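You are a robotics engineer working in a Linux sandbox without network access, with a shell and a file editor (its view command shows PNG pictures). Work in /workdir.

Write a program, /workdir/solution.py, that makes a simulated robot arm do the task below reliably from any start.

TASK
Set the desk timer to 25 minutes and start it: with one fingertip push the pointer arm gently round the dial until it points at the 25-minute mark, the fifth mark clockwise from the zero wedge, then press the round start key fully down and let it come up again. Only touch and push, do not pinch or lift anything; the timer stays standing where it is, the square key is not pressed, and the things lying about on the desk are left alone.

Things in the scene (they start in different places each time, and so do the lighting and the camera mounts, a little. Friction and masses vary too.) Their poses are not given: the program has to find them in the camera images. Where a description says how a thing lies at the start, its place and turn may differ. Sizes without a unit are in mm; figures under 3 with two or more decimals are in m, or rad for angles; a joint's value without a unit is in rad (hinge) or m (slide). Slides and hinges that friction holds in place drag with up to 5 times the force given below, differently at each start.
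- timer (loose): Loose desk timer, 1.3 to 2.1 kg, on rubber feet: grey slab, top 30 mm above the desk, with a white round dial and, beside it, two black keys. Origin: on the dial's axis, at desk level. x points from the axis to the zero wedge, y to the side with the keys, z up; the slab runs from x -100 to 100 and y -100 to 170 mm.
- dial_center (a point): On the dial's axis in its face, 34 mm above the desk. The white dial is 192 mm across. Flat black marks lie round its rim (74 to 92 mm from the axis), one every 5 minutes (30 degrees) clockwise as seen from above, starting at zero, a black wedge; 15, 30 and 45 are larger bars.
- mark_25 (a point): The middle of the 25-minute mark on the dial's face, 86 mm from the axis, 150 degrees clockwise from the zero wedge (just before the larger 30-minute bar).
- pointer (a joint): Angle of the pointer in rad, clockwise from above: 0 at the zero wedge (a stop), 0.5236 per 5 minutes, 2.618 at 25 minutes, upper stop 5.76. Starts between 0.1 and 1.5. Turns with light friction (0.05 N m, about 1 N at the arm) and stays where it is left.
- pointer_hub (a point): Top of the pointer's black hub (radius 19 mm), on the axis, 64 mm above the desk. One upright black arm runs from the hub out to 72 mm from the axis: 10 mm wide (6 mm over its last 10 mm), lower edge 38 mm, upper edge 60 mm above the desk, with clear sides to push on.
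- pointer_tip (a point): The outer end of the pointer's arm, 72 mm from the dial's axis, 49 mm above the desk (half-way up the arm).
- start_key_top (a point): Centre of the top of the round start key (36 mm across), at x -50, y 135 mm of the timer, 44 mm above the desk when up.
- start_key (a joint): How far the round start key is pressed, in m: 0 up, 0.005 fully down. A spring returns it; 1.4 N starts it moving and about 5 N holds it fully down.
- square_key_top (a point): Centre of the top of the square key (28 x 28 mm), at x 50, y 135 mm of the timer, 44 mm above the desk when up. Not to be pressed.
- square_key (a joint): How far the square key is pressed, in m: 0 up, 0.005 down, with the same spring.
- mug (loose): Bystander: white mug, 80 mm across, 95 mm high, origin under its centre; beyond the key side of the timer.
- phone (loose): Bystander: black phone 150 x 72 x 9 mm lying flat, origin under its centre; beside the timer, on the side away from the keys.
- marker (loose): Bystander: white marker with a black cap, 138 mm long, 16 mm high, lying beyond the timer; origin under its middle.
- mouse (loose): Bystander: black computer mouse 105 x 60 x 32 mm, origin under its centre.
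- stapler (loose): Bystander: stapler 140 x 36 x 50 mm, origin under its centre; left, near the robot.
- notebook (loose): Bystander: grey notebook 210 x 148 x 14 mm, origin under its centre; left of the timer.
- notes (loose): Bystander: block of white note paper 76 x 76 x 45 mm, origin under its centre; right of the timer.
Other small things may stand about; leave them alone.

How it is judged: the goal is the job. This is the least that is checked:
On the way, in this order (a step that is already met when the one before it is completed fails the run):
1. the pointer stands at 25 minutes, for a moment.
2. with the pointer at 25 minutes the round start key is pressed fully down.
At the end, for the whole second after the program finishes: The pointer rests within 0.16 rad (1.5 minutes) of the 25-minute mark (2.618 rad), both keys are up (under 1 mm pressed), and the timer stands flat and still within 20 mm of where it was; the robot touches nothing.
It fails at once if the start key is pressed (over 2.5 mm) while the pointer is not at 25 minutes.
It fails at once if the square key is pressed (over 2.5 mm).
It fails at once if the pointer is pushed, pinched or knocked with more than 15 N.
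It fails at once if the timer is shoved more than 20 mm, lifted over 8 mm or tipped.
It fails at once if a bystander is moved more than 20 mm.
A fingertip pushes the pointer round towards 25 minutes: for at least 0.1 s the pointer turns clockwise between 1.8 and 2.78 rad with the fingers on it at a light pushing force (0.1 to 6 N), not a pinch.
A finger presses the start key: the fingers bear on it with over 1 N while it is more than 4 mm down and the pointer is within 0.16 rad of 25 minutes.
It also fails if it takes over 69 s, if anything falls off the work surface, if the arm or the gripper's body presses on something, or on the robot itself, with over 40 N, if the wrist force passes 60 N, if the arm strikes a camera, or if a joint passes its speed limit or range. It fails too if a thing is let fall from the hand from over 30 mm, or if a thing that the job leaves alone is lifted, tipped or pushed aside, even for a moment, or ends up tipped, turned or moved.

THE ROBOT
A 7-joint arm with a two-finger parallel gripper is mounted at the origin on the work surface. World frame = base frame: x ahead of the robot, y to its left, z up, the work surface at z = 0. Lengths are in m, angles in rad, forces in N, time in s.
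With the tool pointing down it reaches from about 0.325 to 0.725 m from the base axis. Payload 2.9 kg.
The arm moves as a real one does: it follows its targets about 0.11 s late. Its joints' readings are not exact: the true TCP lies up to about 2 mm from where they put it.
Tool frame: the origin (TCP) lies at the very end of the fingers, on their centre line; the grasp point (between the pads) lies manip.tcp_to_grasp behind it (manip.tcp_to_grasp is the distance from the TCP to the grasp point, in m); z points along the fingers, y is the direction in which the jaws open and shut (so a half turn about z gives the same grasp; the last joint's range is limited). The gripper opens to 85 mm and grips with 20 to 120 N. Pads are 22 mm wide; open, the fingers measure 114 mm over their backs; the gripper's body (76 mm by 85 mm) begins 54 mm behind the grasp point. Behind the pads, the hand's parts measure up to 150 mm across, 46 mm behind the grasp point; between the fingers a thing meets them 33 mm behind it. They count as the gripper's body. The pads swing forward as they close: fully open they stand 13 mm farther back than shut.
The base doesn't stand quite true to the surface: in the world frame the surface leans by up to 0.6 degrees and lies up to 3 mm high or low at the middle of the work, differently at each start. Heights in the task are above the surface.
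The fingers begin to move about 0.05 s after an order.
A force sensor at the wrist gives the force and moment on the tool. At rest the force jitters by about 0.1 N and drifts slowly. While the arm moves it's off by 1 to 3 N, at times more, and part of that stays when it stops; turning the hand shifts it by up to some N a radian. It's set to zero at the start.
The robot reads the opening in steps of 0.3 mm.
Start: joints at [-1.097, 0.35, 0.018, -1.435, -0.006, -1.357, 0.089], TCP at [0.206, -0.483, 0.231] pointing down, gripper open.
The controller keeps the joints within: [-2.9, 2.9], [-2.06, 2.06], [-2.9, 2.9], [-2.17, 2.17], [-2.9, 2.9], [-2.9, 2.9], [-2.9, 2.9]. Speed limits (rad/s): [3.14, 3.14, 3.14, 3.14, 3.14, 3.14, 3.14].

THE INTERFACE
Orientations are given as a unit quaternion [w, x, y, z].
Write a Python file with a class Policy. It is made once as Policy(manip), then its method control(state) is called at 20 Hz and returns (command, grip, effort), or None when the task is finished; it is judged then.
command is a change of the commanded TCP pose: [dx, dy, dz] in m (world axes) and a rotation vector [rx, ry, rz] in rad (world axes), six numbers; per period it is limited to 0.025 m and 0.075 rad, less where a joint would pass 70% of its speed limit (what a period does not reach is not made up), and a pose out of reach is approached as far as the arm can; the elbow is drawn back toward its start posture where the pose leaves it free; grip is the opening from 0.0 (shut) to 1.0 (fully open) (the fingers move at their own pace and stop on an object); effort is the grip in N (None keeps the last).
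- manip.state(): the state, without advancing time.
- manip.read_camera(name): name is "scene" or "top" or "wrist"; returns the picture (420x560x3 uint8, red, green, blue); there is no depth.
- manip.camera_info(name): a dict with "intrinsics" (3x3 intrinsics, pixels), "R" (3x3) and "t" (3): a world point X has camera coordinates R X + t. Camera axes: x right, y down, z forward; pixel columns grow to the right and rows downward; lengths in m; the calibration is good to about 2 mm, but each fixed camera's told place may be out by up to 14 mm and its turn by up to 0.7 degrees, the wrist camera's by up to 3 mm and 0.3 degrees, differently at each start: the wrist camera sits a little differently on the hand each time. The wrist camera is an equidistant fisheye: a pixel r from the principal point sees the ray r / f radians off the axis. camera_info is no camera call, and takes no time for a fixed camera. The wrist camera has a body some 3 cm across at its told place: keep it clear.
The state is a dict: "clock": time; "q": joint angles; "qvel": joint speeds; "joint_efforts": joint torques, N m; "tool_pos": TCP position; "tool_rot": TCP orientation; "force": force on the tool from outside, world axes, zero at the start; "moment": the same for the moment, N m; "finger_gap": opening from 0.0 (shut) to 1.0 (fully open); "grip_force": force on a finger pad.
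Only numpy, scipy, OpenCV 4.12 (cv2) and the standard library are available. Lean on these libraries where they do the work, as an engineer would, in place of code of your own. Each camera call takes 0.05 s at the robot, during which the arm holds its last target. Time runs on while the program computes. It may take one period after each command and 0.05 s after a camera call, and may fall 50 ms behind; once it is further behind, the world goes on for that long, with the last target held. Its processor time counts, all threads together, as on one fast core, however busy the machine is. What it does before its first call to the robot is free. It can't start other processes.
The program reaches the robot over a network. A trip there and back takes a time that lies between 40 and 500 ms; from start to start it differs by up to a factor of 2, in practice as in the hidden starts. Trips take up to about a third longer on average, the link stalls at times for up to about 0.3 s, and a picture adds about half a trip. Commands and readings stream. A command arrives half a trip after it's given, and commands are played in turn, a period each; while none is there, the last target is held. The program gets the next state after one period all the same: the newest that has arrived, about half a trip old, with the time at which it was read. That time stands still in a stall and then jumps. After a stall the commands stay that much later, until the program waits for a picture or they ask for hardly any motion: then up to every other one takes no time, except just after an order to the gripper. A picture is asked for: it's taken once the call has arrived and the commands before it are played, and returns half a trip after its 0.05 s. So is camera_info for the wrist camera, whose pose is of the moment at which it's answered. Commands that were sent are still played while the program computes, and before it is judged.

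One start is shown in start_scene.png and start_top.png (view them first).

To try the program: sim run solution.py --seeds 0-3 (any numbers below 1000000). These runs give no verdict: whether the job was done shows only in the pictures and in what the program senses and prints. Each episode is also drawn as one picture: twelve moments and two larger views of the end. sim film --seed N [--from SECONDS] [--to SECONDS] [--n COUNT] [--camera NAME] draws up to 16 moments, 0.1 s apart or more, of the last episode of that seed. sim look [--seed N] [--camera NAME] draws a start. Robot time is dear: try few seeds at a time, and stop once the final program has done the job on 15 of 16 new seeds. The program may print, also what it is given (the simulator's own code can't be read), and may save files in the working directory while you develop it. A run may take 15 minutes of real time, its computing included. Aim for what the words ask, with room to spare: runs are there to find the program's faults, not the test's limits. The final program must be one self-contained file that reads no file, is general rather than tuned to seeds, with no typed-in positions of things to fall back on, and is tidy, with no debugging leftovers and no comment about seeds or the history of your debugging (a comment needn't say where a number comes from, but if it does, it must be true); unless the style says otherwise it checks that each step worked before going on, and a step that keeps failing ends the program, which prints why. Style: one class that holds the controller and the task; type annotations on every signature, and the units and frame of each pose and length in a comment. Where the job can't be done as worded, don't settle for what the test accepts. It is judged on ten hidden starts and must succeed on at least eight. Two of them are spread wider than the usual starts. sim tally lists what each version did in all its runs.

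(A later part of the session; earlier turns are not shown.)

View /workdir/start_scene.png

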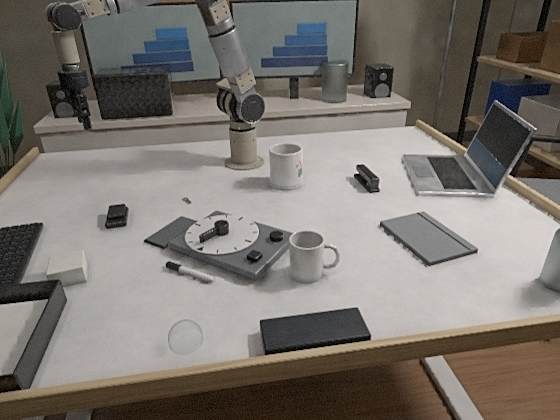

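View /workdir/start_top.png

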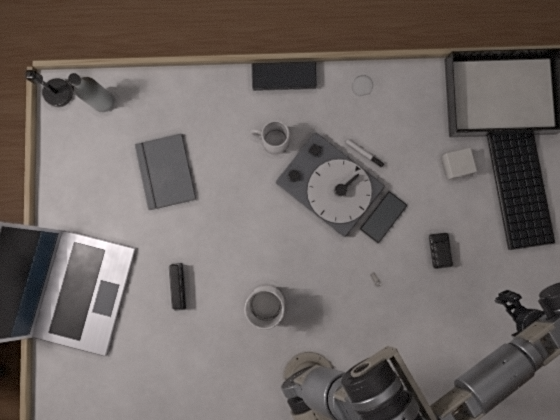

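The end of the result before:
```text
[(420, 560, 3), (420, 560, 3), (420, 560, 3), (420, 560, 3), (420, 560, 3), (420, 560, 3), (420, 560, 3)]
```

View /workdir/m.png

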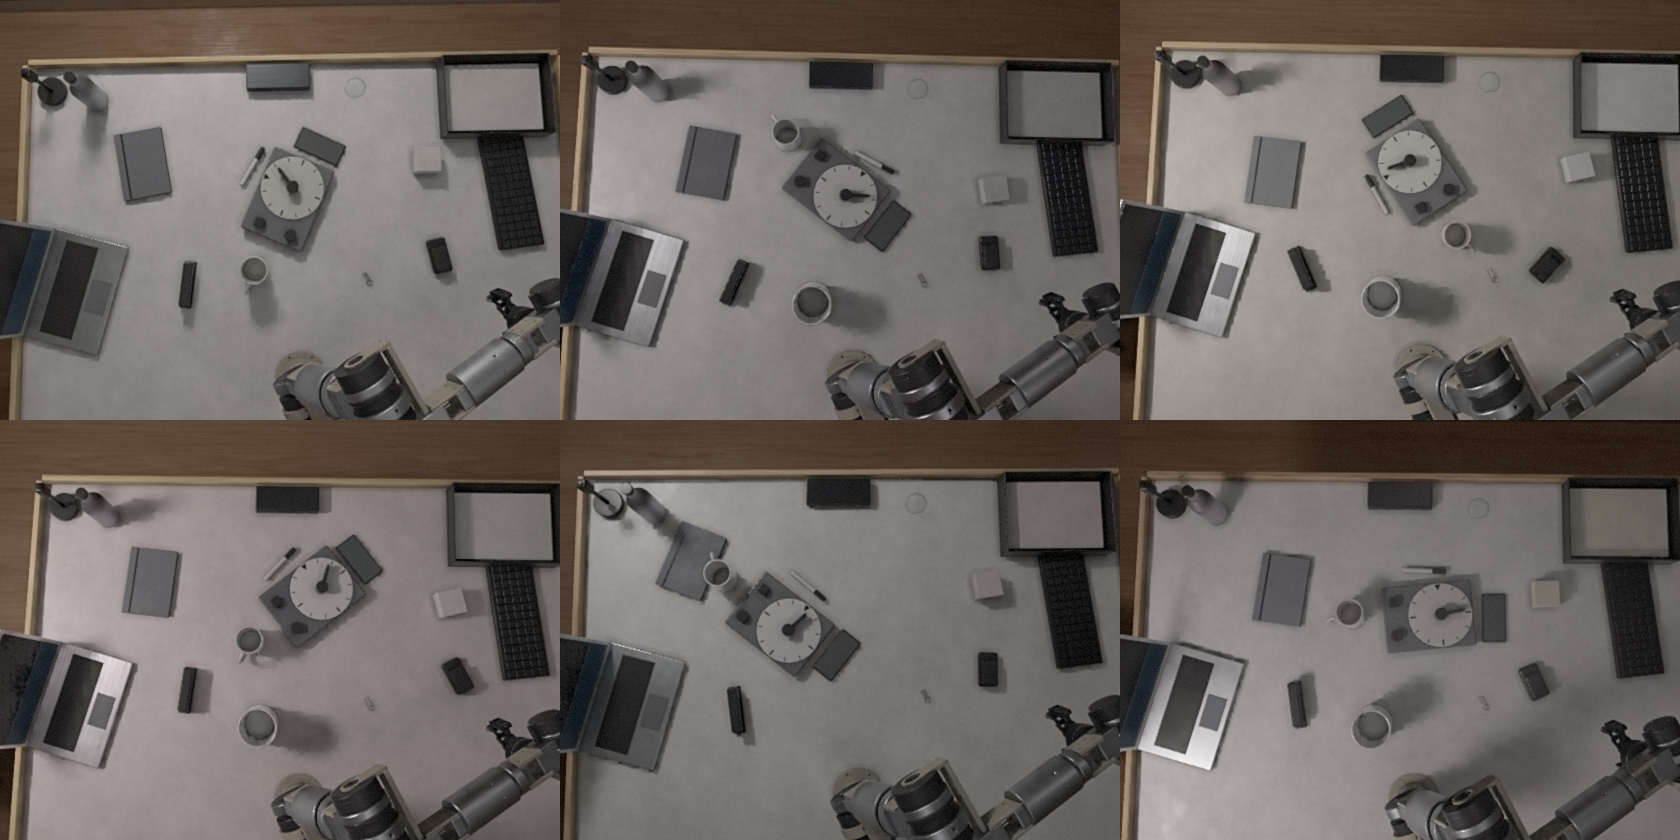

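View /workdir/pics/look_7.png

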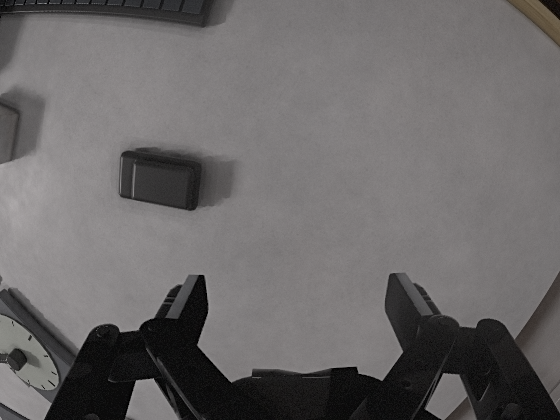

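```bash
cd /workdir; mkdir -p d; cat > probe.py <<'E'
import numpy as np, cv2, pickle, time
from scipy.spatial.transform import Rotation as Ro
np.set_printoptions(precision=4,suppress=True)
class Policy:
    def __init__(s,m):
        s.m=m; s.g=s.run(); s.log=[]
    def control(s,st):
        s.st=st
        return next(s.g,None)
    def snap(s,n):
        im=s.m.read_camera(n); ci=s.m.camera_info(n); st=s.m.state()
        s.log.append((n,im,ci,st)); print(n,ci,st)
    def go(s,p,R,n):
        dp=(p-s.p)/n; dr=(R*s.R.inv()).as_rotvec()/n
        for i in range(n): yield np.r_[dp,dr],0.,20
        s.p=p;s.R=R
        for i in range(20): yield np.zeros(6),0.,20
    def run(s):
        print(s.m.tcp_to_grasp, [a for a in dir(s.m) if a[0]!='_'])
        s.p=np.array(s.st['tool_pos']); s.R=Ro.from_quat(s.st['tool_rot'],scalar_first=True)
        print(s.R.as_matrix())
        for n in('top','scene','wrist'): s.snap(n)
        R0=s.R
        yield from s.go(np.array([.42,-.25,.24]),Ro.from_rotvec([0,0,.6])*R0,30)
        yield from s.go(np.array([.46,0,.22]),Ro.from_rotvec([0,0,1.17])*R0,30)
        s.snap('wrist');s.snap('scene')
        yield from s.go(np.array([.46,0,.14]),s.R,15)
        s.snap('wrist');s.snap('scene');s.snap('top')
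        pickle.dump(s.log,open('d/probe.pkl','wb'))
E
sim run probe.py --seeds 0; python -c "
import pickle,cv2,numpy as np
L=pickle.load(open('d/probe.pkl','rb'))
I=[l[1][...,::-1] for l in L]
cv2.imwrite('m.png',np.vstack([np.hstack([I[3],I[4],I[0]]),np.hstack(I[5:8])]))"
```

View /workdir/m.png

```text
seed 0: ran (10.12 s)
  peaks (forces smoothed over 0.04 s; joint_speed as a share of its limit): {'wrist_N': 2.97, 'joint_speed': 0.15}
  printed:
    0.0187 ['PlanningError', 'camera_info', 'read_camera', 'state', 'tcp_to_grasp']
    [[ 0.3935 -0.9193 -0.0016]
     [-0.9193 -0.3935  0.0063]
     [-0.0064 -0.001  -1.    ]]
    top {'intrinsics': array([[447.6296,   0.    , 279.7549],
           [  0.    , 447.6296, 207.2608],
           [  0.    ,   0.    ,   1.    ]]), 'R': array([[-0.013 , -0.9999, -0.0045],
           [-0.9961,  0.0134, -0.0867],
           [ 0.0868,  0.0034, -0.9962]]), 't': array([0.0533, 0.5099, 1.3198])} {'clock': 0.15, 'q': array([-1.098 ,  0.3497,  0.0222, -1.4412, -0.0062, -1.3569,  0.0906]), 'qvel': array([-0.0003, -0.0005, -0.0005, -0.0003, -0.0005, -0.0005, -0.0002]), 'joint_efforts': array([ -0.0803, -35.1324,  -1.5443,  12.2323,  -2.0452,   0.0343,
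            -0.0249]), 'tool_pos': array([ 0.2063, -0.4804,  0.2286]), 'tool_rot': array([-0.0021,  0.8347, -0.5507, -0.0024]), 'force': array([ 0.0008,  0.0925, -0.0798]), 'moment': array([-0.0056, -0.019 ,  0.0017]), 'grip_force': 0.0, 'finger_gap': 0.9985948477751755}
    scene {'intrinsics': array([[413.5044,   0.    , 276.308 ],
           [  0.    , 413.5044, 206.9449],
           [  0.    ,   0.    ,   1.    ]]), 'R': array([[ 0.1783,  0.9839,  0.0154],
           [ 0.4949, -0.0762, -0.8656],
           [-0.8505,  0.162 , -0.5005]]), 't': array([-0.1494, -0.1725,  1.5865])} {'clock': 0.3583, 'q': array([-1.098 ,  0.3497,  0.0222, -1.4412, -0.0063, -1.3569,  0.0906]), 'qvel': array([-0.0005, -0.0004, -0.0004, -0.0004,  0.    , -0.0002, -0.    ]), 'joint_efforts': array([ -0.0816, -35.063 ,  -1.5501,  12.2775,  -1.962 ,  -0.0581,
             0.0228]), 'tool_pos': array([ 0.2063, -0.4804,  0.2286]), 'tool_rot': array([-0.0021,  0.8347, -0.5506, -0.0024]), 'force': array([ 0.0277, -0.4999,  0.022 ]), 'moment': array([-0.004 , -0.0034,  0.0104]), 'grip_force': 0.0, 'finger_gap': 0.9985948477751755}
    wrist {'intrinsics': array([[325.1923,   0.    , 284.4021],
           [  0.    , 325.1923, 212.6116],
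           [  0.    ,   0.    ,   1.    ]]), 'R': array([[-0.9191, -0.394 , -0.0013],
           [-0.3743,  0.8722,  0.3149],
           [-0.1229,  0.2899, -0.9491]]), 't': array([0.011 , 0.4571, 0.5426])} {'clock': 0.7, 'q': array([-1.098 ,  0.3497,  0.0222, -1.4412, -0.0063, -1.3569,  0.0906]), 'qvel': array([ 0.0003,  0.0003,  0.0001, -0.0003,  0.    , -0.    , -0.0001]), 'joint_efforts': array([ -0.0495, -35.1018,  -1.5493,  12.2162,  -2.0732,   0.0113,
            -0.0732]), 'tool_pos': array([ 0.2063, -0.4804,  0.2286]), 'tool_rot': array([-0.0021,  0.8347, -0.5506, -0.0024]), 'force': array([-0.2095, -0.1059,  0.0489]), 'moment': array([-0.012 , -0.0053, -0.0064]), 'grip_force': 0.0, 'finger_gap': 0.9985948477751755}
    wrist {'intrinsics': array([[325.1923,   0.    , 284.4021],
           [  0.    , 325.1923, 212.6116],
           [  0.    ,   0.    ,   1.    ]]), 'R': array([[ 0.0026, -1.    , -0.0001],
           [-0.9511, -0.0025,  0.3088],
           [-0.3088, -0.0007, -0.9511]]), 't': array([0.0066, 0.4012, 0.5147])} {'clock': 6.0667, 'q': array([-0.0481,  0.1813,  0.1628, -1.675 , -0.0307, -1.2877,  0.1185]), 'qvel': array([ 0.0024,  0.0001, -0.0027,  0.0008,  0.0017, -0.0004, -0.0005]), 'joint_efforts': array([  2.0507, -10.1795,  -2.7995,  16.9499,   0.5939,  -0.9634,
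            -0.0935]), 'tool_pos': array([ 0.4596, -0.0027,  0.2227]), 'tool_rot': array([0.0001, 1.    , 0.0011, 0.0001]), 'force': array([-1.8082, -0.6719,  0.0702]), 'moment': array([-0.0083,  0.0587,  0.021 ]), 'grip_force': 0.0, 'finger_gap': 0.0}
    scene {'intrinsics': array([[413.5044,   0.    , 276.308 ],
           [  0.    , 413.5044, 206.9449],
           [  0.    ,   0.    ,   1.    ]]), 'R': array([[ 0.1783,  0.9839,  0.0154],
           [ 0.4949, -0.0762, -0.8656],
           [-0.8505,  0.162 , -0.5005]]), 't': array([-0.1494, -0.1725,  1.5865])} {'clock': 6.2417, 'q': array([-0.0481,  0.1813,  0.1626, -1.675 , -0.0305, -1.2878,  0.1185]), 'qvel': array([ 0.0001, -0.0003,  0.0001,  0.0002,  0.0007, -0.0011,  0.0005]), 'joint_efforts': array([  2.0212, -10.0998,  -2.769 ,  16.9866,   0.5424,  -0.9216,
            -0.1022]), 'tool_pos': array([ 0.4595, -0.0026,  0.2227]), 'tool_rot': array([0.0001, 1.    , 0.001 , 0.    ]), 'force': array([-1.9985, -0.319 , -0.3491]), 'moment': array([-0.0217,  0.0748,  0.0185]), 'grip_force': 0.0, 'finger_gap': 0.0}
    wrist {'intrinsics': array([[325.1923,   0.    , 284.4021],
           [  0.    , 325.1923, 212.6116],
           [  0.    ,   0.    ,   1.    ]]), 'R': array([[ 0.0024, -1.    , -0.0004],
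           [-0.951 , -0.0024,  0.3091],
           [-0.3091, -0.0004, -0.951 ]]), 't': array([0.0067, 0.4257, 0.4386])} {'clock': 8.3417, 'q': array([ 0.0458,  0.2692,  0.054 , -1.7887, -0.0162, -1.0843,  0.1034]), 'qvel': array([ 0.0021,  0.0004, -0.0027,  0.0024,  0.0011,  0.    , -0.0006]), 'joint_efforts': array([  2.1206, -11.7794,  -3.2998,  15.8646,   0.5929,   0.6339,
            -0.0648]), 'tool_pos': array([ 0.4594, -0.0026,  0.1426]), 'tool_rot': array([ 0.    ,  1.    ,  0.001 , -0.0001]), 'force': array([-1.969 , -0.5203,  0.3282]), 'moment': array([-0.0289,  0.0612,  0.0186]), 'grip_force': 0.0, 'finger_gap': 0.0}
    scene {'intrinsics': array([[413.5044,   0.    , 276.308 ],
           [  0.    , 413.5044, 206.9449],
           [  0.    ,   0.    ,   1.    ]]), 'R': array([[ 0.1783,  0.9839,  0.0154],
           [ 0.4949, -0.0762, -0.8656],
           [-0.8505,  0.162 , -0.5005]]), 't': array([-0.1494, -0.1725,  1.5865])} {'clock': 8.55, 'q': array([ 0.0458,  0.2693,  0.0538, -1.7884, -0.0162, -1.0843,  0.1033]), 'qvel': array([ 0.0004, -0.0003, -0.0002,  0.0004, -0.    , -0.0003,  0.0008]), 'joint_efforts': array([  2.1291, -11.815 ,  -3.3216,  15.939 ,   0.6535,   0.5513,
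            -0.1105]), 'tool_pos': array([ 0.4595, -0.0026,  0.1427]), 'tool_rot': array([-0.   ,  1.   ,  0.001,  0.   ]), 'force': array([-2.0153, -0.623 , -0.0984]), 'moment': array([-0.0139,  0.0617,  0.0181]), 'grip_force': 0.0, 'finger_gap': 0.0}
    top {'intrinsics': array([[447.6296,   0.    , 279.7549],
           [  0.    , 447.6296, 207.2608],
           [  0.    ,   0.    ,   1.    ]]), 'R': array([[-0.013 , -0.9999, -0.0045],
           [-0.9961,  0.0134, -0.0867],
           [ 0.0868,  0.0034, -0.9962]]), 't': array([0.0533, 0.5099, 1.3198])} {'clock': 8.75, 'q': array([ 0.0458,  0.2693,  0.0538, -1.7883, -0.0162, -1.0843,  0.1033]), 'qvel': array([ 0.0004,  0.0004,  0.0003,  0.0006,  0.0004,  0.0005, -0.0004]), 'joint_efforts': array([  2.0027, -11.7922,  -3.269 ,  15.8834,   0.6281,   0.499 ,
            -0.1268]), 'tool_pos': array([ 0.4595, -0.0026,  0.1427]), 'tool_rot': array([-0.   ,  1.   ,  0.001,  0.   ]), 'force': array([-1.9403, -0.6847, -0.1542]), 'moment': array([-0.0207,  0.0566,  0.0269]), 'grip_force': 0.0, 'finger_gap': 0.0}
seed 0 drawn, picture: /workdir/pics/film_1_0.png
1 run
```

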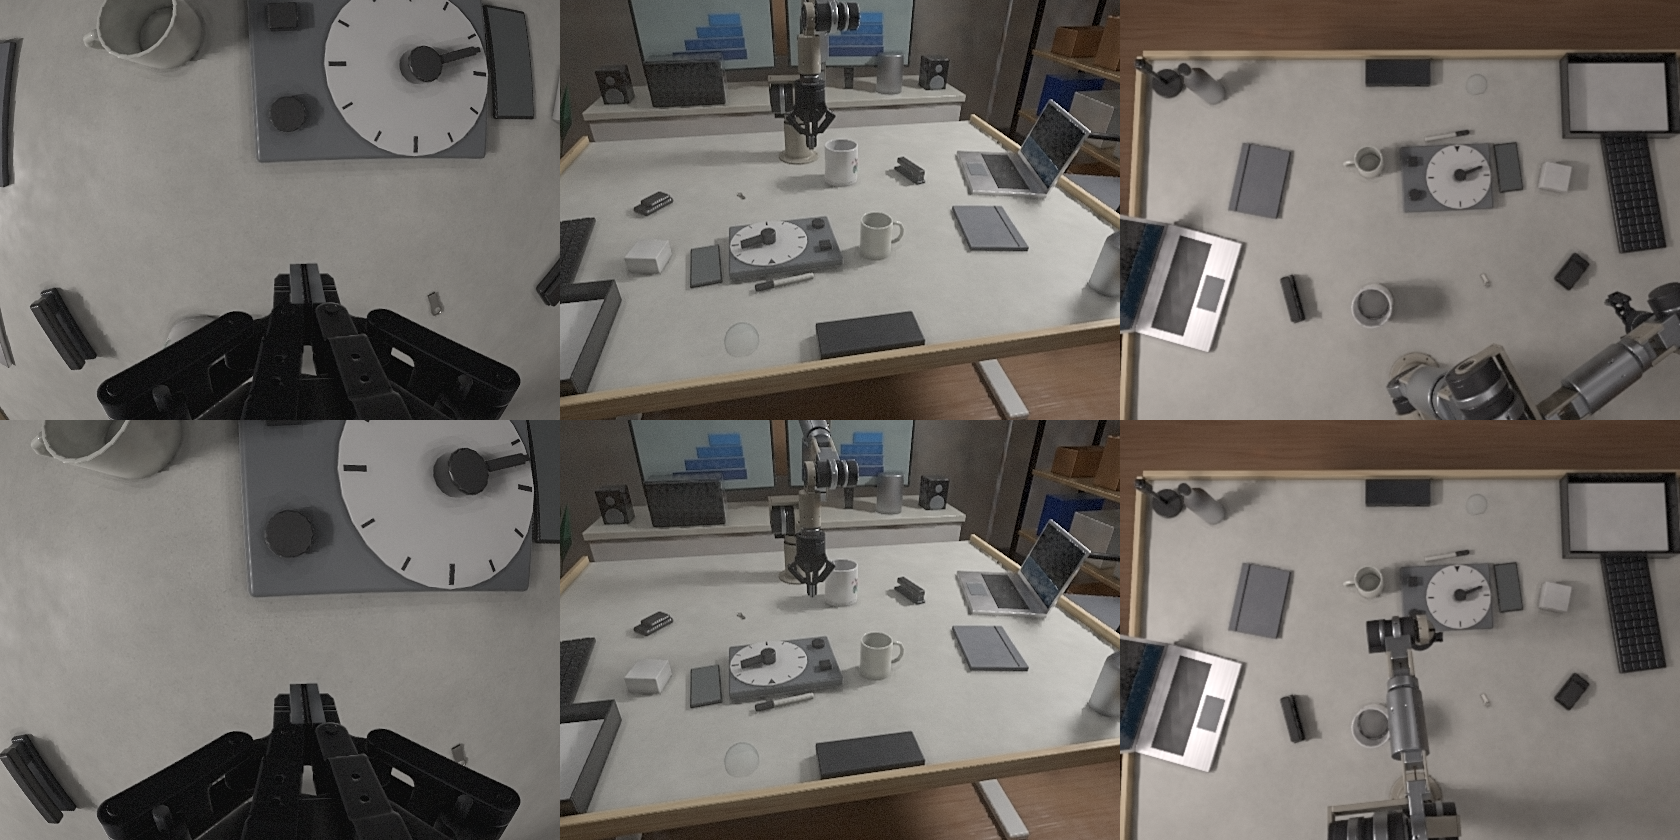

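```bash
cd /workdir; cat > r.py <<'E'
import pickle,cv2,numpy as np
L=pickle.load(open('d/probe.pkl','rb'))
def proj(ci,X,fish):
    c=X@ci['R'].T+ci['t'];K=ci['intrinsics']
    if fish:
        r=np.hypot(c[...,0],c[...,1]); s=np.arctan2(r,c[...,2])/r
    else: s=1/c[...,2]
    return (c[...,:2]*s[...,None]*K[0,0]+K[:2,2]).astype('f4')
out=[]
for i,f in((3,1),(0,0)):
    g=np.arange(-350,350)*.0005
    X=np.stack(np.broadcast_arrays(.6-g[:,None],-.07-g[None],.034),-1)
    out.append(cv2.remap(L[i][1][...,::-1].copy(),proj(L[i][2],X,f),None,1))
z=cv2.resize(L[6][1][70:190,200:300,::-1],(583,700),interpolation=2)
cv2.imwrite('m.png',np.hstack(out+[z]))
cv2.imwrite('m2.png',cv2.resize(((L[5][1][240:420,180:430,::-1]/255)**.5*255).astype('u1'),None,fx=4,fy=4,interpolation=2))
E
python r.py
```

View /workdir/m.png

View /workdir/m2.png

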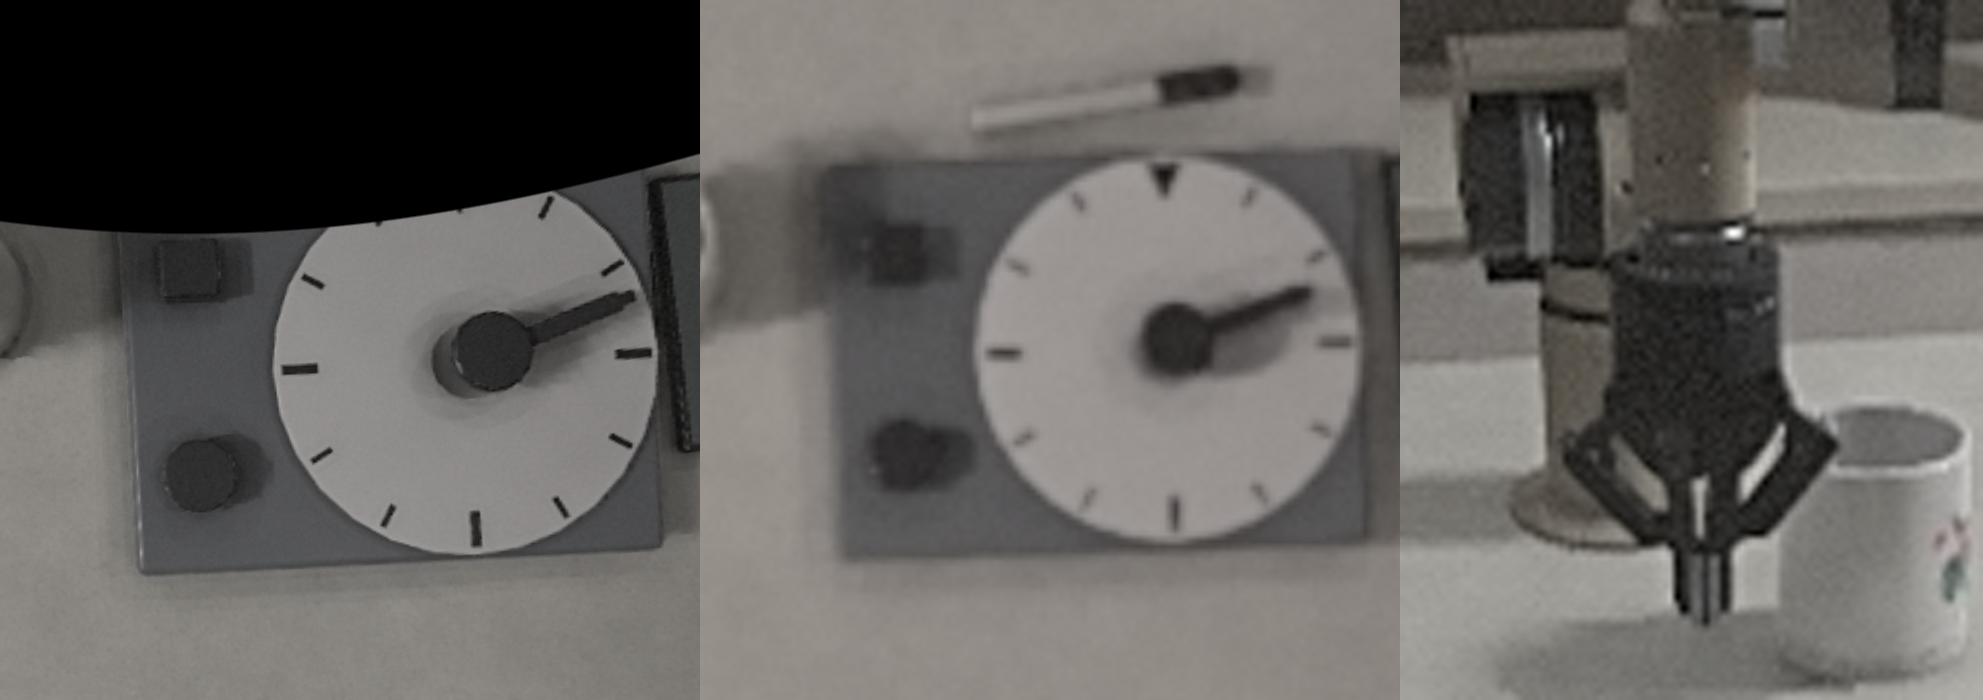

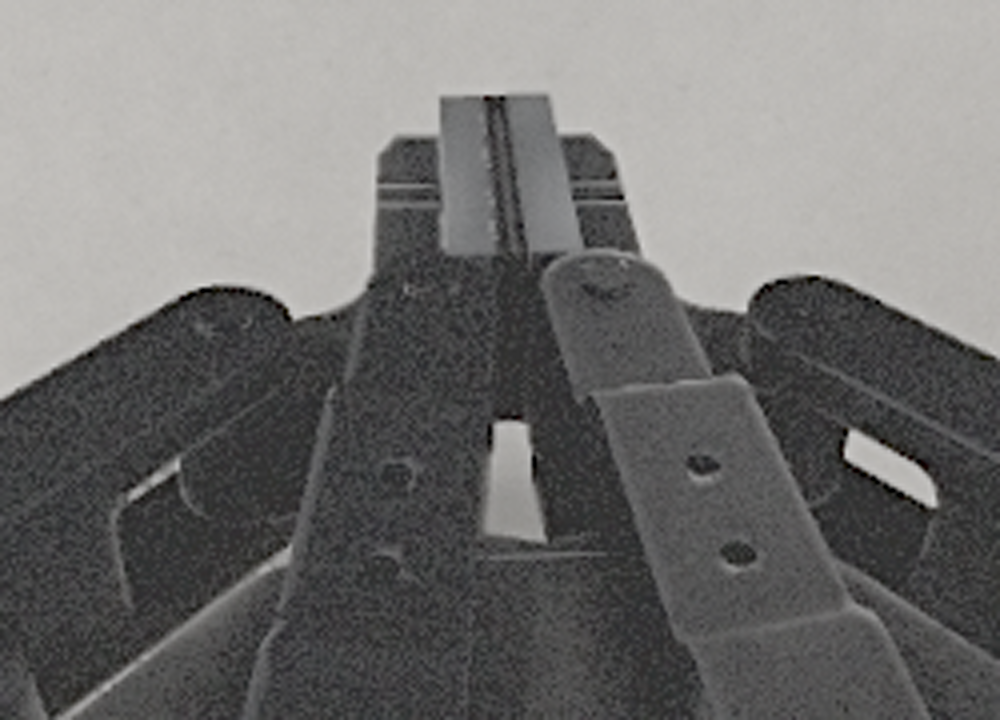

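```bash
cd /workdir; cat > solution.py <<'E'
"""Set the desk timer to 25 minutes with a fingertip, then press its start key.

The top camera finds the timer and the wrist camera measures it closely.  With the jaws
shut, the back of one finger pushes the pointer round in strokes, each checked by a new
picture.  The start key is then pressed until the wrist sensor feels its stop.

Units are m, rad, N and s.  Frames:
  world  the robot's base: x ahead, y left, z up.
  timer  origin on the dial's axis at desk level, x to the zero wedge, y to the keys, z up.
A "pose" is [x, y, z, yaw] in the world frame (m, rad; yaw anticlockwise from above).  For
the hand it is the TCP and the heading of the tool's x axis, with the fingers pointing down.
A "dial angle" is in rad, clockwise from the zero wedge.
"""
from typing import Any, Callable, Generator, Optional

import cv2
import numpy as np
from scipy.optimize import least_squares
from scipy.spatial.transform import Rotation

Array = np.ndarray
Action = tuple[Array, float, float]  # TCP step (world; m, rad), jaw opening, grip force (N)
Steps = Generator[Action, None, Any]
View = dict[str, Any]  # camera_info plus "grey" (the picture) and "fisheye"


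class Policy:
    """Controller and task; the task is a generator that yields one action per period."""

    # The timer (m, timer frame).
    SLAB = ((-0.100, -0.100), (0.100, 0.170))  # opposite corners
    DIAL_Z, DIAL_RADIUS, HUB_RADIUS = 0.034, 0.096, 0.019
    MARK_RADIUS, BAR_RADIUS = 0.086, 0.083  # axis to the middle of a mark, of a larger bar
    ARM_Z, ARM_HALF_WIDTH = 0.049, 0.005  # the pointer's arm
    START_KEY, SQUARE_KEY = (-0.050, 0.135, 0.044), (0.050, 0.135, 0.044)  # tops, when up
    KEY_RADIUS, KEY_TRAVEL = 0.018, 0.005
    GOAL, GOAL_TOLERANCE = 5 * np.pi / 6, 0.04  # dial angle of 25 minutes (rad)

    # The robot.
    PERIOD = 0.05  # s
    GRIP_FORCE = 40.0  # N, holds the empty jaws shut
    FINGER_BACK = 0.0145  # m, TCP to the back of a shut finger, along tool y
    WRIST_LIMIT = 2.65  # rad, the part of the last joint's range that is used
    SPEED, NEAR_SPEED, PUSH_SPEED = 0.30, 0.06, 0.04  # m/s, peak
    TURN_SPEED = 1.3  # rad/s, peak

    # Looking.
    SEARCH_CENTRE, SEARCH_SPAN = (0.50, 0.0), 0.45  # m, world: a square over the arm's reach
    VIEW_Z, VIEW_SETBACK = 0.20, 0.058  # m: TCP's world height; TCP to dial axis along tool x

    # Pushing.
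    HOVER_Z, PUSH_Z, PUSH_RADIUS = 0.085, 0.044, 0.056  # m, TCP in the timer frame
    CANT = 0.06  # rad, turn of the hand that makes the finger's outer edge lead
    ENTRY_GAP = 0.22  # rad of dial angle left between finger and arm on the way down
    TRIAL_SHORTFALL = 0.22  # rad, the first stroke stops this far before the goal
    BUMP_FORCE = 10.0  # N, a change of force that stops a move near the timer
    MAX_STROKES = 4

    # Pressing.
    KEY_CLEARANCE = 0.007  # m, uncertainty allowed for in the height of the key
    PRESS_SPEED = 0.002  # m/s
    PRESS_FORCE = 8.0  # N, more than the key's spring can give

    def __init__(self, manip: Any) -> None:
        self.manip = manip
        self.state: dict[str, Any] = {}
        self.target_pos = np.zeros(3)  # commanded TCP position (m, world)
        self.target_rot = Rotation.identity()  # commanded TCP orientation (world)
        self.target_yaw = 0.0  # its heading (rad, world), not wrapped
        self.steps = self._task()

    def control(self, state: dict[str, Any]) -> Optional[Action]:
        self.state = state
        return next(self.steps, None)

    # ---------------------------------------------------------------- task

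    def _task(self) -> Steps:
        self._adopt_measured_pose()
        try:
            timer = self._search_desk()
            timer, pointer = yield from self._inspect(timer, float(np.arctan2(timer[1], timer[0])))
            timer = yield from self._set_pointer(timer, pointer)
            yield from self._press_start_key(timer)
            _, pointer = yield from self._inspect(timer, self.target_yaw)
            if abs(pointer - self.GOAL) > 2 * self.GOAL_TOLERANCE:
                raise RuntimeError(f"the pointer has moved to {self._minutes(pointer):.1f} minutes")
            print(f"Done: timer started at {self._minutes(pointer):.1f} minutes.")
        except RuntimeError as failure:
            print(f"Stopped: {failure}.")
            yield from self._move(np.r_[self.target_pos[:2], self.VIEW_Z, self.target_yaw], self.SPEED)

    def _inspect(self, timer: Array, yaw: float) -> Steps:
        """Look down on the dial with the hand at `yaw`; return timer pose and dial angle."""
        for _ in range(3):
            position = timer[:2] - self.VIEW_SETBACK * np.array([np.cos(yaw), np.sin(yaw)])
            yield from self._move(np.r_[position, self.VIEW_Z, yaw], self.SPEED)
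            yield from self._settle()
            view = self._take_view("wrist")
            rough, _ = self._match_timer(view, timer[:2], 0.05, timer[3:])
            fitted = self._fit_marks(view, rough)
            pointer = None if fitted is None else self._read_pointer(view, fitted)
            if pointer is not None:
                return fitted, pointer
            yaw -= np.copysign(0.5, yaw)  # another side, other shadows and glare
        raise RuntimeError("the wrist camera cannot read the dial")

    def _set_pointer(self, timer: Array, pointer: float) -> Steps:
        """Push the pointer to the goal; return the timer's pose as last seen.

        The first stroke stops short.  Its miss shows how finger and arm really meet, and
        the next stroke, planned on the same timer pose, makes up for it.
        """
        hand_offset = self._choose_hand_offset(timer, pointer)
        aim = self.GOAL - self.TRIAL_SHORTFALL
        miss = {1: 0.0, -1: 0.0}  # rad by which a stroke's result passes its aim, per direction
        for _ in range(self.MAX_STROKES):
            direction = 1 if aim > pointer else -1
            end = aim - miss[direction]
            yield from self._stroke(timer, pointer, end, direction, hand_offset)
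            seen, pointer = yield from self._inspect(timer, self.target_yaw)
            print(f"Pointer pushed to {self._minutes(pointer):.1f} minutes.")
            if abs(pointer - self.GOAL) < self.GOAL_TOLERANCE:
                return seen
            if np.linalg.norm(seen[:2] - timer[:2]) > 0.015:
                raise RuntimeError("the timer has shifted")
            if abs(pointer - end) < self.TRIAL_SHORTFALL:
                miss[direction] = pointer - end
            aim = self.GOAL
        raise RuntimeError("the pointer does not come to rest at 25 minutes")

    def _choose_hand_offset(self, timer: Array, pointer: float) -> float:
        """Hand yaw minus pointer heading (rad, a multiple of pi) that suits the last joint."""
        low, high = self._yaw_range(timer)
        offsets = np.pi * np.arange(-3, 4)
        offsets = offsets[timer[3] - self.GOAL - self.CANT + offsets > low]
        halfway = timer[3] - (pointer + self.GOAL) / 2 + offsets
        return float(offsets[np.argmin(np.abs(halfway - (low + high) / 2))])

    def _stroke(self, timer: Array, start: float, end: float, direction: int,
                hand_offset: float) -> Steps:
        """Come down beside the arm, push it from dial angle `start` to `end`, and lift off."""
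        lag = np.arcsin((self.FINGER_BACK + self.ARM_HALF_WIDTH) / self.PUSH_RADIUS)
        low, high = self._yaw_range(timer)

        def hand(angle: float, height: float) -> Array:
            """Hand pose that touches the arm at dial angle `angle`, at `height` (m, timer)."""
            point = self._dial_points(timer, self.PUSH_RADIUS, angle - direction * lag, height)
            yaw = timer[3] - angle - direction * self.CANT + hand_offset
            return np.r_[point, np.clip(yaw, low, high)]

        def arc(first: float, last: float) -> Steps:
            return self._follow(lambda s: hand(first + s * (last - first), self.PUSH_Z),
                                self.PUSH_SPEED, guarded=True)

        entry = start - direction * self.ENTRY_GAP
        yield from self._move_exactly(hand(entry, self.HOVER_Z))
        if (yield from self._move(hand(entry, self.PUSH_Z), self.NEAR_SPEED, guarded=True)):
            if (yield from arc(entry, end)):
                yield from self._hold(0.2)
                yield from arc(end, end - direction * self.ENTRY_GAP / 2)
        lifted = np.r_[self.target_pos[:2], timer[2] + self.HOVER_Z, self.target_yaw]
        yield from self._move(lifted, 2 * self.NEAR_SPEED)

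    def _press_start_key(self, timer: Array) -> Steps:
        """Press the round key onto its stop and let it come up again."""
        key = self._to_world(timer, np.array(self.START_KEY))
        # The hand's wide side lies along the timer's edge, clear of what stands beyond it.
        low, high = self._yaw_range(key)
        yaws = timer[3] + np.pi / 2 + np.pi * np.arange(-3, 3)
        yaws = yaws[(yaws > low) & (yaws < high)]
        yaw = yaws[np.argmin(np.abs(yaws - self.target_yaw))]
        hover = np.r_[key[:2], timer[2] + self.HOVER_Z, yaw]
        ready = np.r_[key[:2], key[2] + self.KEY_CLEARANCE, yaw]
        yield from self._move_exactly(hover)
        for _ in range(2):
            yield from self._move(ready, self.NEAR_SPEED)
            yield from self._settle()
            pressed = yield from self._press_down(key[2])
            yield from self._move(ready, self.NEAR_SPEED / 3)
            if pressed:
                yield from self._move(hover, 2 * self.NEAR_SPEED)
                return
        raise RuntimeError("the start key's stop was not felt")

    def _press_down(self, key_z: float) -> Steps:
        """Creep down onto a key whose top is at `key_z` (m, world); True if it bottomed."""
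        zero = yield from self._hold(0.3)
        floor = key_z - self.KEY_TRAVEL - self.KEY_CLEARANCE
        while self.state["force"][2] - zero[2] < self.PRESS_FORCE:
            if self.target_pos[2] < floor:
                return False
            yield self._step_to(np.r_[self.target_pos - [0, 0, self.PRESS_SPEED * self.PERIOD], self.target_yaw])
        yield from self._hold(1.0)
        return True

    # -------------------------------------------------------------- motion

    def _step_to(self, pose: Array) -> Action:
        """The action that takes the commanded TCP to the hand pose `pose`, jaws shut."""
        rotation = Rotation.from_euler("xz", [np.pi, pose[3]])
        step = np.r_[pose[:3] - self.target_pos, (rotation * self.target_rot.inv()).as_rotvec()]
        self.target_pos, self.target_rot, self.target_yaw = pose[:3].copy(), rotation, float(pose[3])
        return step, 0.0, self.GRIP_FORCE

    def _follow(self, path: Callable[[float], Array], speed: float, guarded: bool = False) -> Steps:
        """Run along the hand poses path(0..1) at up to `speed` (m/s); False if it bumped."""
        legs = np.diff([path(s) for s in np.linspace(0, 1, 21)], axis=0)
        cruise = 20 * max(np.linalg.norm(legs[:, :3], axis=1).max() / speed,
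                          np.abs(legs[:, 3]).max() / self.TURN_SPEED) / self.PERIOD
        ramp = np.hanning(9)  # eases the start and the stop
        rates = np.convolve(np.ones(int(cruise) + 1), ramp[1:-1])
        zero = np.array(self.state["force"])
        for s in np.cumsum(rates) / rates.sum():
            if guarded and np.linalg.norm(self.state["force"] - zero) > self.BUMP_FORCE:
                print("Unexpected force: backing off.")
                return False
            yield self._step_to(path(s))
        return True

    def _move(self, goal: Array, speed: float, guarded: bool = False) -> Steps:
        """Go straight to the hand pose `goal` at up to `speed` (m/s); False if it bumped."""
        start = np.r_[self.target_pos, self.target_yaw]
        return (yield from self._follow(lambda s: start + s * (goal - start), speed, guarded))

    def _move_exactly(self, goal: Array) -> Steps:
        """Go to the hand pose `goal` and check that the arm has arrived."""
        for _ in range(3):
            yield from self._move(goal, self.SPEED)
            yield from self._settle()
            if np.linalg.norm(self.target_pos - goal[:3]) < 0.002 and abs(self.target_yaw - goal[3]) < 0.03:
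                return
        raise RuntimeError(f"the arm does not reach {np.round(goal[:3], 3)}")

    def _hold(self, duration: float) -> Steps:
        """Stand still for `duration` (s); return the mean force (N, world)."""
        forces = []
        for _ in range(round(duration / self.PERIOD)):
            yield np.zeros(6), 0.0, self.GRIP_FORCE
            forces.append(self.state["force"])
        return np.mean(forces, axis=0)

    def _settle(self) -> Steps:
        """Wait until all commands are played and the arm is still."""
        self.manip.camera_info("wrist")  # answered only after the commands sent before it
        for _ in range(30):
            yield from self._hold(self.PERIOD)
            if np.abs(self.state["qvel"]).max() < 0.01:
                break
        self._adopt_measured_pose()

    def _adopt_measured_pose(self) -> None:
        """Take the resting arm's pose as the commanded one, dropping any motion it missed."""
        self.target_pos = np.array(self.state["tool_pos"])
        self.target_rot = Rotation.from_quat(np.roll(self.state["tool_rot"], -1))
        x_axis = self.target_rot.apply([1.0, 0.0, 0.0])
        self.target_yaw += self._wrap(np.arctan2(x_axis[1], x_axis[0]) - self.target_yaw)

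    def _yaw_range(self, place: Array) -> tuple[float, float]:
        """Hand yaws (rad, world) that the last joint allows over `place` (m, world)."""
        x, y, _ = self.state["tool_pos"]
        middle = self.target_yaw + self.state["q"][6] + np.arctan2(place[1], place[0]) - np.arctan2(y, x)
        return middle - self.WRIST_LIMIT, middle + self.WRIST_LIMIT

    # -------------------------------------------------------------- vision

    def _search_desk(self) -> Array:
        """The timer's rough pose, from the top camera or, failing that, the scene camera."""
        yaws = np.linspace(-np.pi, np.pi, 48, endpoint=False)
        for camera in ("top", "top", "scene"):
            timer, score = self._match_timer(self._take_view(camera), np.array(self.SEARCH_CENTRE),
                                             self.SEARCH_SPAN, yaws)
            if score > 0.65:
                return timer
        raise RuntimeError("no timer is seen on the desk")

    def _take_view(self, camera: str) -> View:
        grey = cv2.cvtColor(self.manip.read_camera(camera), cv2.COLOR_RGB2GRAY).astype(np.float32)
        return {**self.manip.camera_info(camera), "grey": grey, "fisheye": camera == "wrist"}

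    def _match_timer(self, view: View, centre: Array, span: float, yaws: Array) -> tuple[Array, float]:
        """Best pose of a drawing of the timer, and its correlation with the picture.

        It is sought at the given yaws, within `span` (m) of `centre` (m, world x and y).
        """
        cell, half = 0.004, 50  # m per cell; cells from the drawing's middle to its edge
        reach = round(span / cell)
        desk = self._grid(half + reach, cell, self.DIAL_Z)
        desk[..., :2] += centre
        plan = self._sample(view, desk)
        best_pose, best_score = np.r_[centre, 0.0, yaws[0]], 0.0
        for yaw in yaws:
            points = self._to_world(np.array([0, 0, 0, -yaw]), self._grid(half, cell, 0.0))[..., :2]
            slab = np.all((points > self.SLAB[0]) & (points < self.SLAB[1]), axis=-1)
            drawing = np.where(np.linalg.norm(points, axis=-1) < self.DIAL_RADIUS, 1.0, 0.5)
            for spot, radius in (((0, 0), self.HUB_RADIUS), (self.START_KEY[:2], self.KEY_RADIUS),
                                 (self.SQUARE_KEY[:2], self.KEY_RADIUS)):
                drawing[np.linalg.norm(points - spot, axis=-1) < radius] = 0.25
            scores = cv2.matchTemplate(plan, drawing.astype(np.float32), cv2.TM_CCOEFF_NORMED,
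                                       mask=slab.astype(np.float32))
            scores[~(np.abs(scores) <= 1)] = 0  # blank patches have no correlation
            _, score, _, (column, row) = cv2.minMaxLoc(scores)
            if score > best_score:
                best_pose, best_score = np.r_[desk[row + half, column + half, :2], 0.0, yaw], score
        return best_pose, best_score

    def _fit_marks(self, view: View, rough: Array) -> Optional[Array]:
        """Refine the timer's pose on the dial's marks; None if they do not bear it out."""
        cell, half = 0.0005, 220  # m per cell; cells from the axis to the edge
        face = self._grid(half, cell, self.DIAL_Z)
        plan = self._sample(view, self._to_world(rough, face))
        paper = cv2.morphologyEx(plan, cv2.MORPH_CLOSE, np.ones((41, 41), np.uint8))
        _, _, stats, centroids = cv2.connectedComponentsWithStats((plan < 0.62 * paper).astype(np.uint8))
        areas = stats[:, cv2.CC_STAT_AREA] * cell ** 2
        sized = (areas > 20e-6) & (areas < 220e-6)  # m^2
        if not sized.any():
            return None
        areas = areas[sized]
        blobs = self._to_world(rough, np.c_[(centroids[sized] - half) * cell, np.full(len(areas), self.DIAL_Z)])

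        marks = np.arange(12)
        radii = np.where(np.isin(marks, (3, 6, 9)), self.BAR_RADIUS, self.MARK_RADIUS)
        angles = marks * np.pi / 6
        gaps = np.linalg.norm(self._dial_points(rough, radii, angles, self.DIAL_Z)[:, None] - blobs, axis=-1)
        nearest, found = gaps.argmin(axis=1), gaps.min(axis=1) < 0.015
        pixels = self._project(view, blobs[nearest])

        def errors(pose: Array, used: Array) -> Array:
            return (self._project(view, self._dial_points(pose, radii, angles, self.DIAL_Z)) - pixels)[used].ravel()

        pose = rough
        for _ in range(2):
            if found.sum() < 8:
                return None
            pose = least_squares(errors, pose, args=(found,), loss="soft_l1", f_scale=0.5, x_scale="jac").x
            found &= np.linalg.norm(errors(pose, marks).reshape(-1, 2), axis=1) < 1.5  # pixels
        # The wedge is the largest mark and the bars come next: this confirms which is zero.
        largest = marks[found][np.argmax(areas[nearest][found])]
        zero_confirmed = largest == 0 if found[0] else largest % 3 == 0
        return pose if found.sum() >= 8 and zero_confirmed and abs(pose[2]) < 0.015 else None

    def _read_pointer(self, view: View, timer: Array) -> Optional[float]:
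        """The pointer's dial angle: the middle of the dark band round the hub, or None."""
        angles = np.arange(-0.5, 2 * np.pi - 0.5, 0.004)
        radii = np.linspace(0.036, 0.058, 12)[:, None]  # m, the arm's full-width part
        shade = self._sample(view, self._dial_points(timer, radii, angles, self.ARM_Z)).mean(axis=0)
        paper, darkest = np.median(shade), np.argmin(cv2.blur(shade[None], (41, 1)))
        dark = shade < shade[darkest] + 0.3 * (paper - shade[darkest])
        _, bands = cv2.connectedComponents(dark[None].astype(np.uint8))
        band = angles[bands[0] == bands[0, darkest]]
        if shade[darkest] > 0.7 * paper or not 0.12 < np.ptp(band) < 0.35:
            return None
        return float(band.mean())

    def _sample(self, view: View, points: Array) -> Array:
        """Grey values at a 2-D array of points (m, world)."""
        return cv2.remap(view["grey"], self._project(view, points).astype(np.float32), None,
                         cv2.INTER_LINEAR, borderMode=cv2.BORDER_REPLICATE)

    @staticmethod
    def _project(view: View, points: Array) -> Array:
        """Pixel (column, row) of points (m, world)."""
        rays = points @ view["R"].T + view["t"]
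        flat = rays[..., :2] / rays[..., 2:]
        if view["fisheye"]:
            slope = np.maximum(np.linalg.norm(flat, axis=-1, keepdims=True), 1e-9)
            flat = flat * np.arctan(slope) / slope
        return flat @ view["intrinsics"][:2, :2].T + view["intrinsics"][:2, 2]

    # ------------------------------------------------------------ geometry

    @staticmethod
    def _grid(half: int, cell: float, z: float) -> Array:
        """Level square of points (m) `cell` apart round (0, 0, z); x by column, y by row."""
        x, y = np.meshgrid(*2 * [np.arange(-half, half + 1) * cell])
        return np.stack([x, y, np.full_like(x, z)], axis=-1)

    @staticmethod
    def _to_world(timer: Array, points: Array) -> Array:
        """Points (m) from the timer frame into the world frame."""
        return points @ Rotation.from_euler("z", timer[3]).as_matrix().T + timer[:3]

    def _dial_points(self, timer: Array, radius: Array | float, angle: Array | float, z: float) -> Array:
        """World points (m) at `radius` (m) from the axis, a dial angle and `z` (m, timer)."""
        points = np.broadcast_arrays(radius * np.cos(angle), -radius * np.sin(angle), z)
        return self._to_world(timer, np.stack(points, axis=-1))

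    @staticmethod
    def _wrap(angle: float) -> float:
        return float((angle + np.pi) % (2 * np.pi) - np.pi)

    @staticmethod
    def _minutes(angle: float) -> float:
        return angle * 30 / np.pi
E
cat > dev_tail.py <<'E'

import pickle as _p, os as _o
_B=Policy
class Policy(_B):
    def __init__(s,m):
        super().__init__(m); s.L=[]; s.V=[]; s.ph=''
    def control(s,st):
        a=super().control(st)
        s.L.append((s.ph,st,s.target_pos.copy(),s.target_yaw))
        if a is None:
            n='d/run_%d.pkl'%int(__import__('time').time()*1000); _p.dump((s.L,s.V),open(n,'wb'))
            print(n,'q7max %.2f'%max(abs(l[1]['q'][6]) for l in s.L),'rmax %.3f'%max(np.hypot(*l[1]['tool_pos'][:2]) for l in s.L))
        return a
    def _take_view(s,c):
        v=super()._take_view(c); s.V.append(v); return v
    def _search_desk(s):
        r=super()._search_desk(); print('top',r.round(3)); return r
    def _inspect(s,t,y):
        s.ph='insp'; n=len(s.V); r=yield from super()._inspect(t,y); print('t=%.1f'%s.state['clock'],r[0].round(4),'ptr %.3f'%r[1],'yaw %.2f'%s.target_yaw,'views',len(s.V)-n); return r
    def _stroke(s,*a):
        s.ph='stroke'; print('stroke',np.round(a[1:],3)); return (yield from super()._stroke(*a))
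    def _press_down(s,z):
        s.ph='press'; n=len(s.L); r=yield from super()._press_down(z)
        F=np.array([l[1]['force'][2] for l in s.L[n:]]); Z=np.array([l[1]['tool_pos'][2] for l in s.L[n:]])
        print('press',r,'Fpk %.1f'%(F.max()-F[:4].mean()),'depth %.1f'%(1e3*(z-Z.min())),'dur %.1f'%(s.L[-1][1]['clock']-s.L[n][1]['clock'])); s.ph='up'; return r
E
for s in $(seq 7 46); do sim look --seed $s --camera top >/dev/null; done
cat > off.py <<'E'
import pickle,cv2,numpy as np,time,glob
from solution import Policy
L=pickle.load(open('d/probe.pkl','rb'));P=Policy(None)
def V(im,ci,f): return {**ci,'grey':cv2.cvtColor(im,cv2.COLOR_RGB2GRAY).astype('f4'),'fisheye':f}
Y=np.linspace(-np.pi,np.pi,48,endpoint=False)
for i in(1,0):
    t,sc=P._match_timer(V(*L[i][1:3],0),np.array([.5,0]),.45,Y);print(t,sc)
v=V(*L[3][1:3],1);r,sc=P._match_timer(v,t[:2],.05,t[3:]);f=P._fit_marks(v,r);print(r,sc,f,P._read_pointer(v,f))
T=[]
for i in range(1,48):
    if i==7: continue
    im=cv2.imread(f'pics/look_{i}.png');v=V(im,L[0][2],0);t0=time.process_time()
    t,sc=P._match_timer(v,np.array([.5,0]),.45,Y)
    k=P._to_world(t,np.array(P.START_KEY)); a=P._dial_points(t,.056,np.linspace(-.4,2.3,30),0)
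    print(i if i<7 else i-1,t.round(3),'%.2f'%sc,'%.2fs'%(time.process_time()-t0),'key r %.3f arc r %.3f'%(np.hypot(*k[:2]),np.hypot(a[:,0],a[:,1]).max()))
    g=P._grid(80,.003,.034);T.append(P._sample(v,P._to_world(t,g))[::-1])
cv2.imwrite('m.png',np.vstack([np.hstack(T[i*9:i*9+9]) for i in range(5)]))
E
python off.py
```

View /workdir/m.png

```text
[ 0.156      -0.168       0.          1.70169602] 0.706899881362915
[ 0.6   -0.128  0.     0.   ] 0.8495612740516663
[ 0.592 -0.128  0.     0.   ] 0.7533873915672302 [ 0.5940024  -0.12732843  0.0024698   0.0489201 ] 1.2540000000000016
1 [0.568 0.008 0.    1.178] 0.83 0.73s key r 0.424 arc r 0.624
2 [ 0.544  0.028  0.    -0.654] 0.84 0.74s key r 0.609 arc r 0.598
3 [0.648 0.016 0.    2.225] 0.84 0.74s key r 0.581 arc r 0.704
4 [ 0.624 -0.08   0.     0.654] 0.82 0.80s key r 0.502 arc r 0.685
5 [ 0.504  0.2    0.    -0.654] 0.81 0.80s key r 0.642 arc r 0.588
6 [ 0.548 -0.076  0.     0.131] 0.82 0.79s key r 0.484 arc r 0.609
7 [ 0.38   0.316  0.    -2.356] 0.78 0.79s key r 0.571 arc r 0.529
8 [ 0.512  0.188  0.    -2.88 ] 0.77 0.77s key r 0.599 arc r 0.588
9 [ 0.568  0.132  0.    -2.225] 0.75 0.77s key r 0.711 arc r 0.588
10 [ 0.544 -0.152  0.    -0.785] 0.83 0.77s key r 0.604 arc r 0.621
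11 [0.56  0.064 0.    1.047] 0.83 0.76s key r 0.427 arc r 0.620
12 [ 0.54  -0.228  0.     0.654] 0.83 0.81s key r 0.445 arc r 0.642
13 [ 0.584  0.216  0.    -3.011] 0.82 0.77s key r 0.657 arc r 0.669
14 [ 0.584 -0.052  0.     2.225] 0.86 0.76s key r 0.536 arc r 0.642
15 [0.52  0.248 0.    3.011] 0.81 0.72s key r 0.562 arc r 0.630
16 [ 0.576 -0.144  0.     0.916] 0.83 0.79s key r 0.450 arc r 0.650
17 [ 0.524 -0.092  0.    -0.262] 0.84 0.79s key r 0.513 arc r 0.588
18 [ 0.456  0.172  0.    -2.749] 0.78 0.72s key r 0.558 arc r 0.525
19 [0.584 0.212 0.    2.88 ] 0.84 0.76s key r 0.601 arc r 0.676
20 [ 0.64  -0.024  0.     1.833] 0.86 0.76s key r 0.533 arc r 0.696
21 [0.56  0.136 0.    1.178] 0.80 0.75s key r 0.440 arc r 0.632
22 [ 0.564  0.076  0.    -2.749] 0.88 0.75s key r 0.663 arc r 0.597
23 [ 0.536 -0.064  0.    -0.916] 0.83 0.73s key r 0.615 arc r 0.592
24 [ 0.568 -0.068  0.     1.833] 0.82 0.80s key r 0.475 arc r 0.628
25 [ 0.62  -0.124  0.     2.356] 0.81 0.80s key r 0.615 arc r 0.687
26 [ 0.516 -0.064  0.    -2.749] 0.83 0.76s key r 0.637 arc r 0.535
27 [0.568 0.032 0.    3.011] 0.85 0.85s key r 0.610 arc r 0.614
28 [ 0.528 -0.008  0.    -0.393] 0.81 0.80s key r 0.550 arc r 0.584
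29 [0.6   0.008 0.    2.487] 0.85 0.81s key r 0.572 arc r 0.655
30 [ 0.536  0.036  0.    -2.094] 0.81 0.78s key r 0.678 arc r 0.529
31 [ 0.556 -0.148  0.    -0.785] 0.83 0.86s key r 0.616 arc r 0.631
32 [ 0.608 -0.008  0.     1.309] 0.81 0.77s key r 0.465 arc r 0.664
33 [ 0.66   0.048  0.    -0.131] 0.85 0.82s key r 0.656 arc r 0.718
34 [ 0.52   0.212  0.    -1.833] 0.82 0.85s key r 0.701 arc r 0.554
35 [ 0.632 -0.096  0.     1.047] 0.81 0.77s key r 0.495 arc r 0.695
36 [ 0.524 -0.032  0.     0.262] 0.82 0.79s key r 0.449 arc r 0.581
37 [ 0.568 -0.044  0.     1.44 ] 0.85 0.78s key r 0.434 arc r 0.626
38 [0.588 0.008 0.    0.524] 0.78 0.72s key r 0.488 arc r 0.644
39 [ 0.504  0.124  0.    -1.702] 0.82 0.74s key r 0.663 arc r 0.524
40 [ 0.532  0.148  0.    -2.618] 0.84 0.80s key r 0.645 arc r 0.580
41 [0.628 0.08  0.    2.487] 0.88 0.78s key r 0.588 arc r 0.689
42 [ 0.644 -0.072  0.     1.178] 0.85 0.77s key r 0.505 arc r 0.704
43 [ 0.532 -0.172  0.    -0.262] 0.81 0.74s key r 0.519 arc r 0.615
44 [ 0.552 -0.084  0.     2.88 ] 0.82 0.75s key r 0.609 arc r 0.601
45 [ 0.524  0.028  0.    -2.225] 0.80 0.78s key r 0.662 arc r 0.520
46 [ 0.556 -0.208  0.     0.262] 0.82 0.85s key r 0.481 arc r 0.650
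[ WARN:0@38.732] global loadsave.cpp:1063 imwrite_ Unsupported depth image for selected encoder is fallbacked to CV_8U.
```

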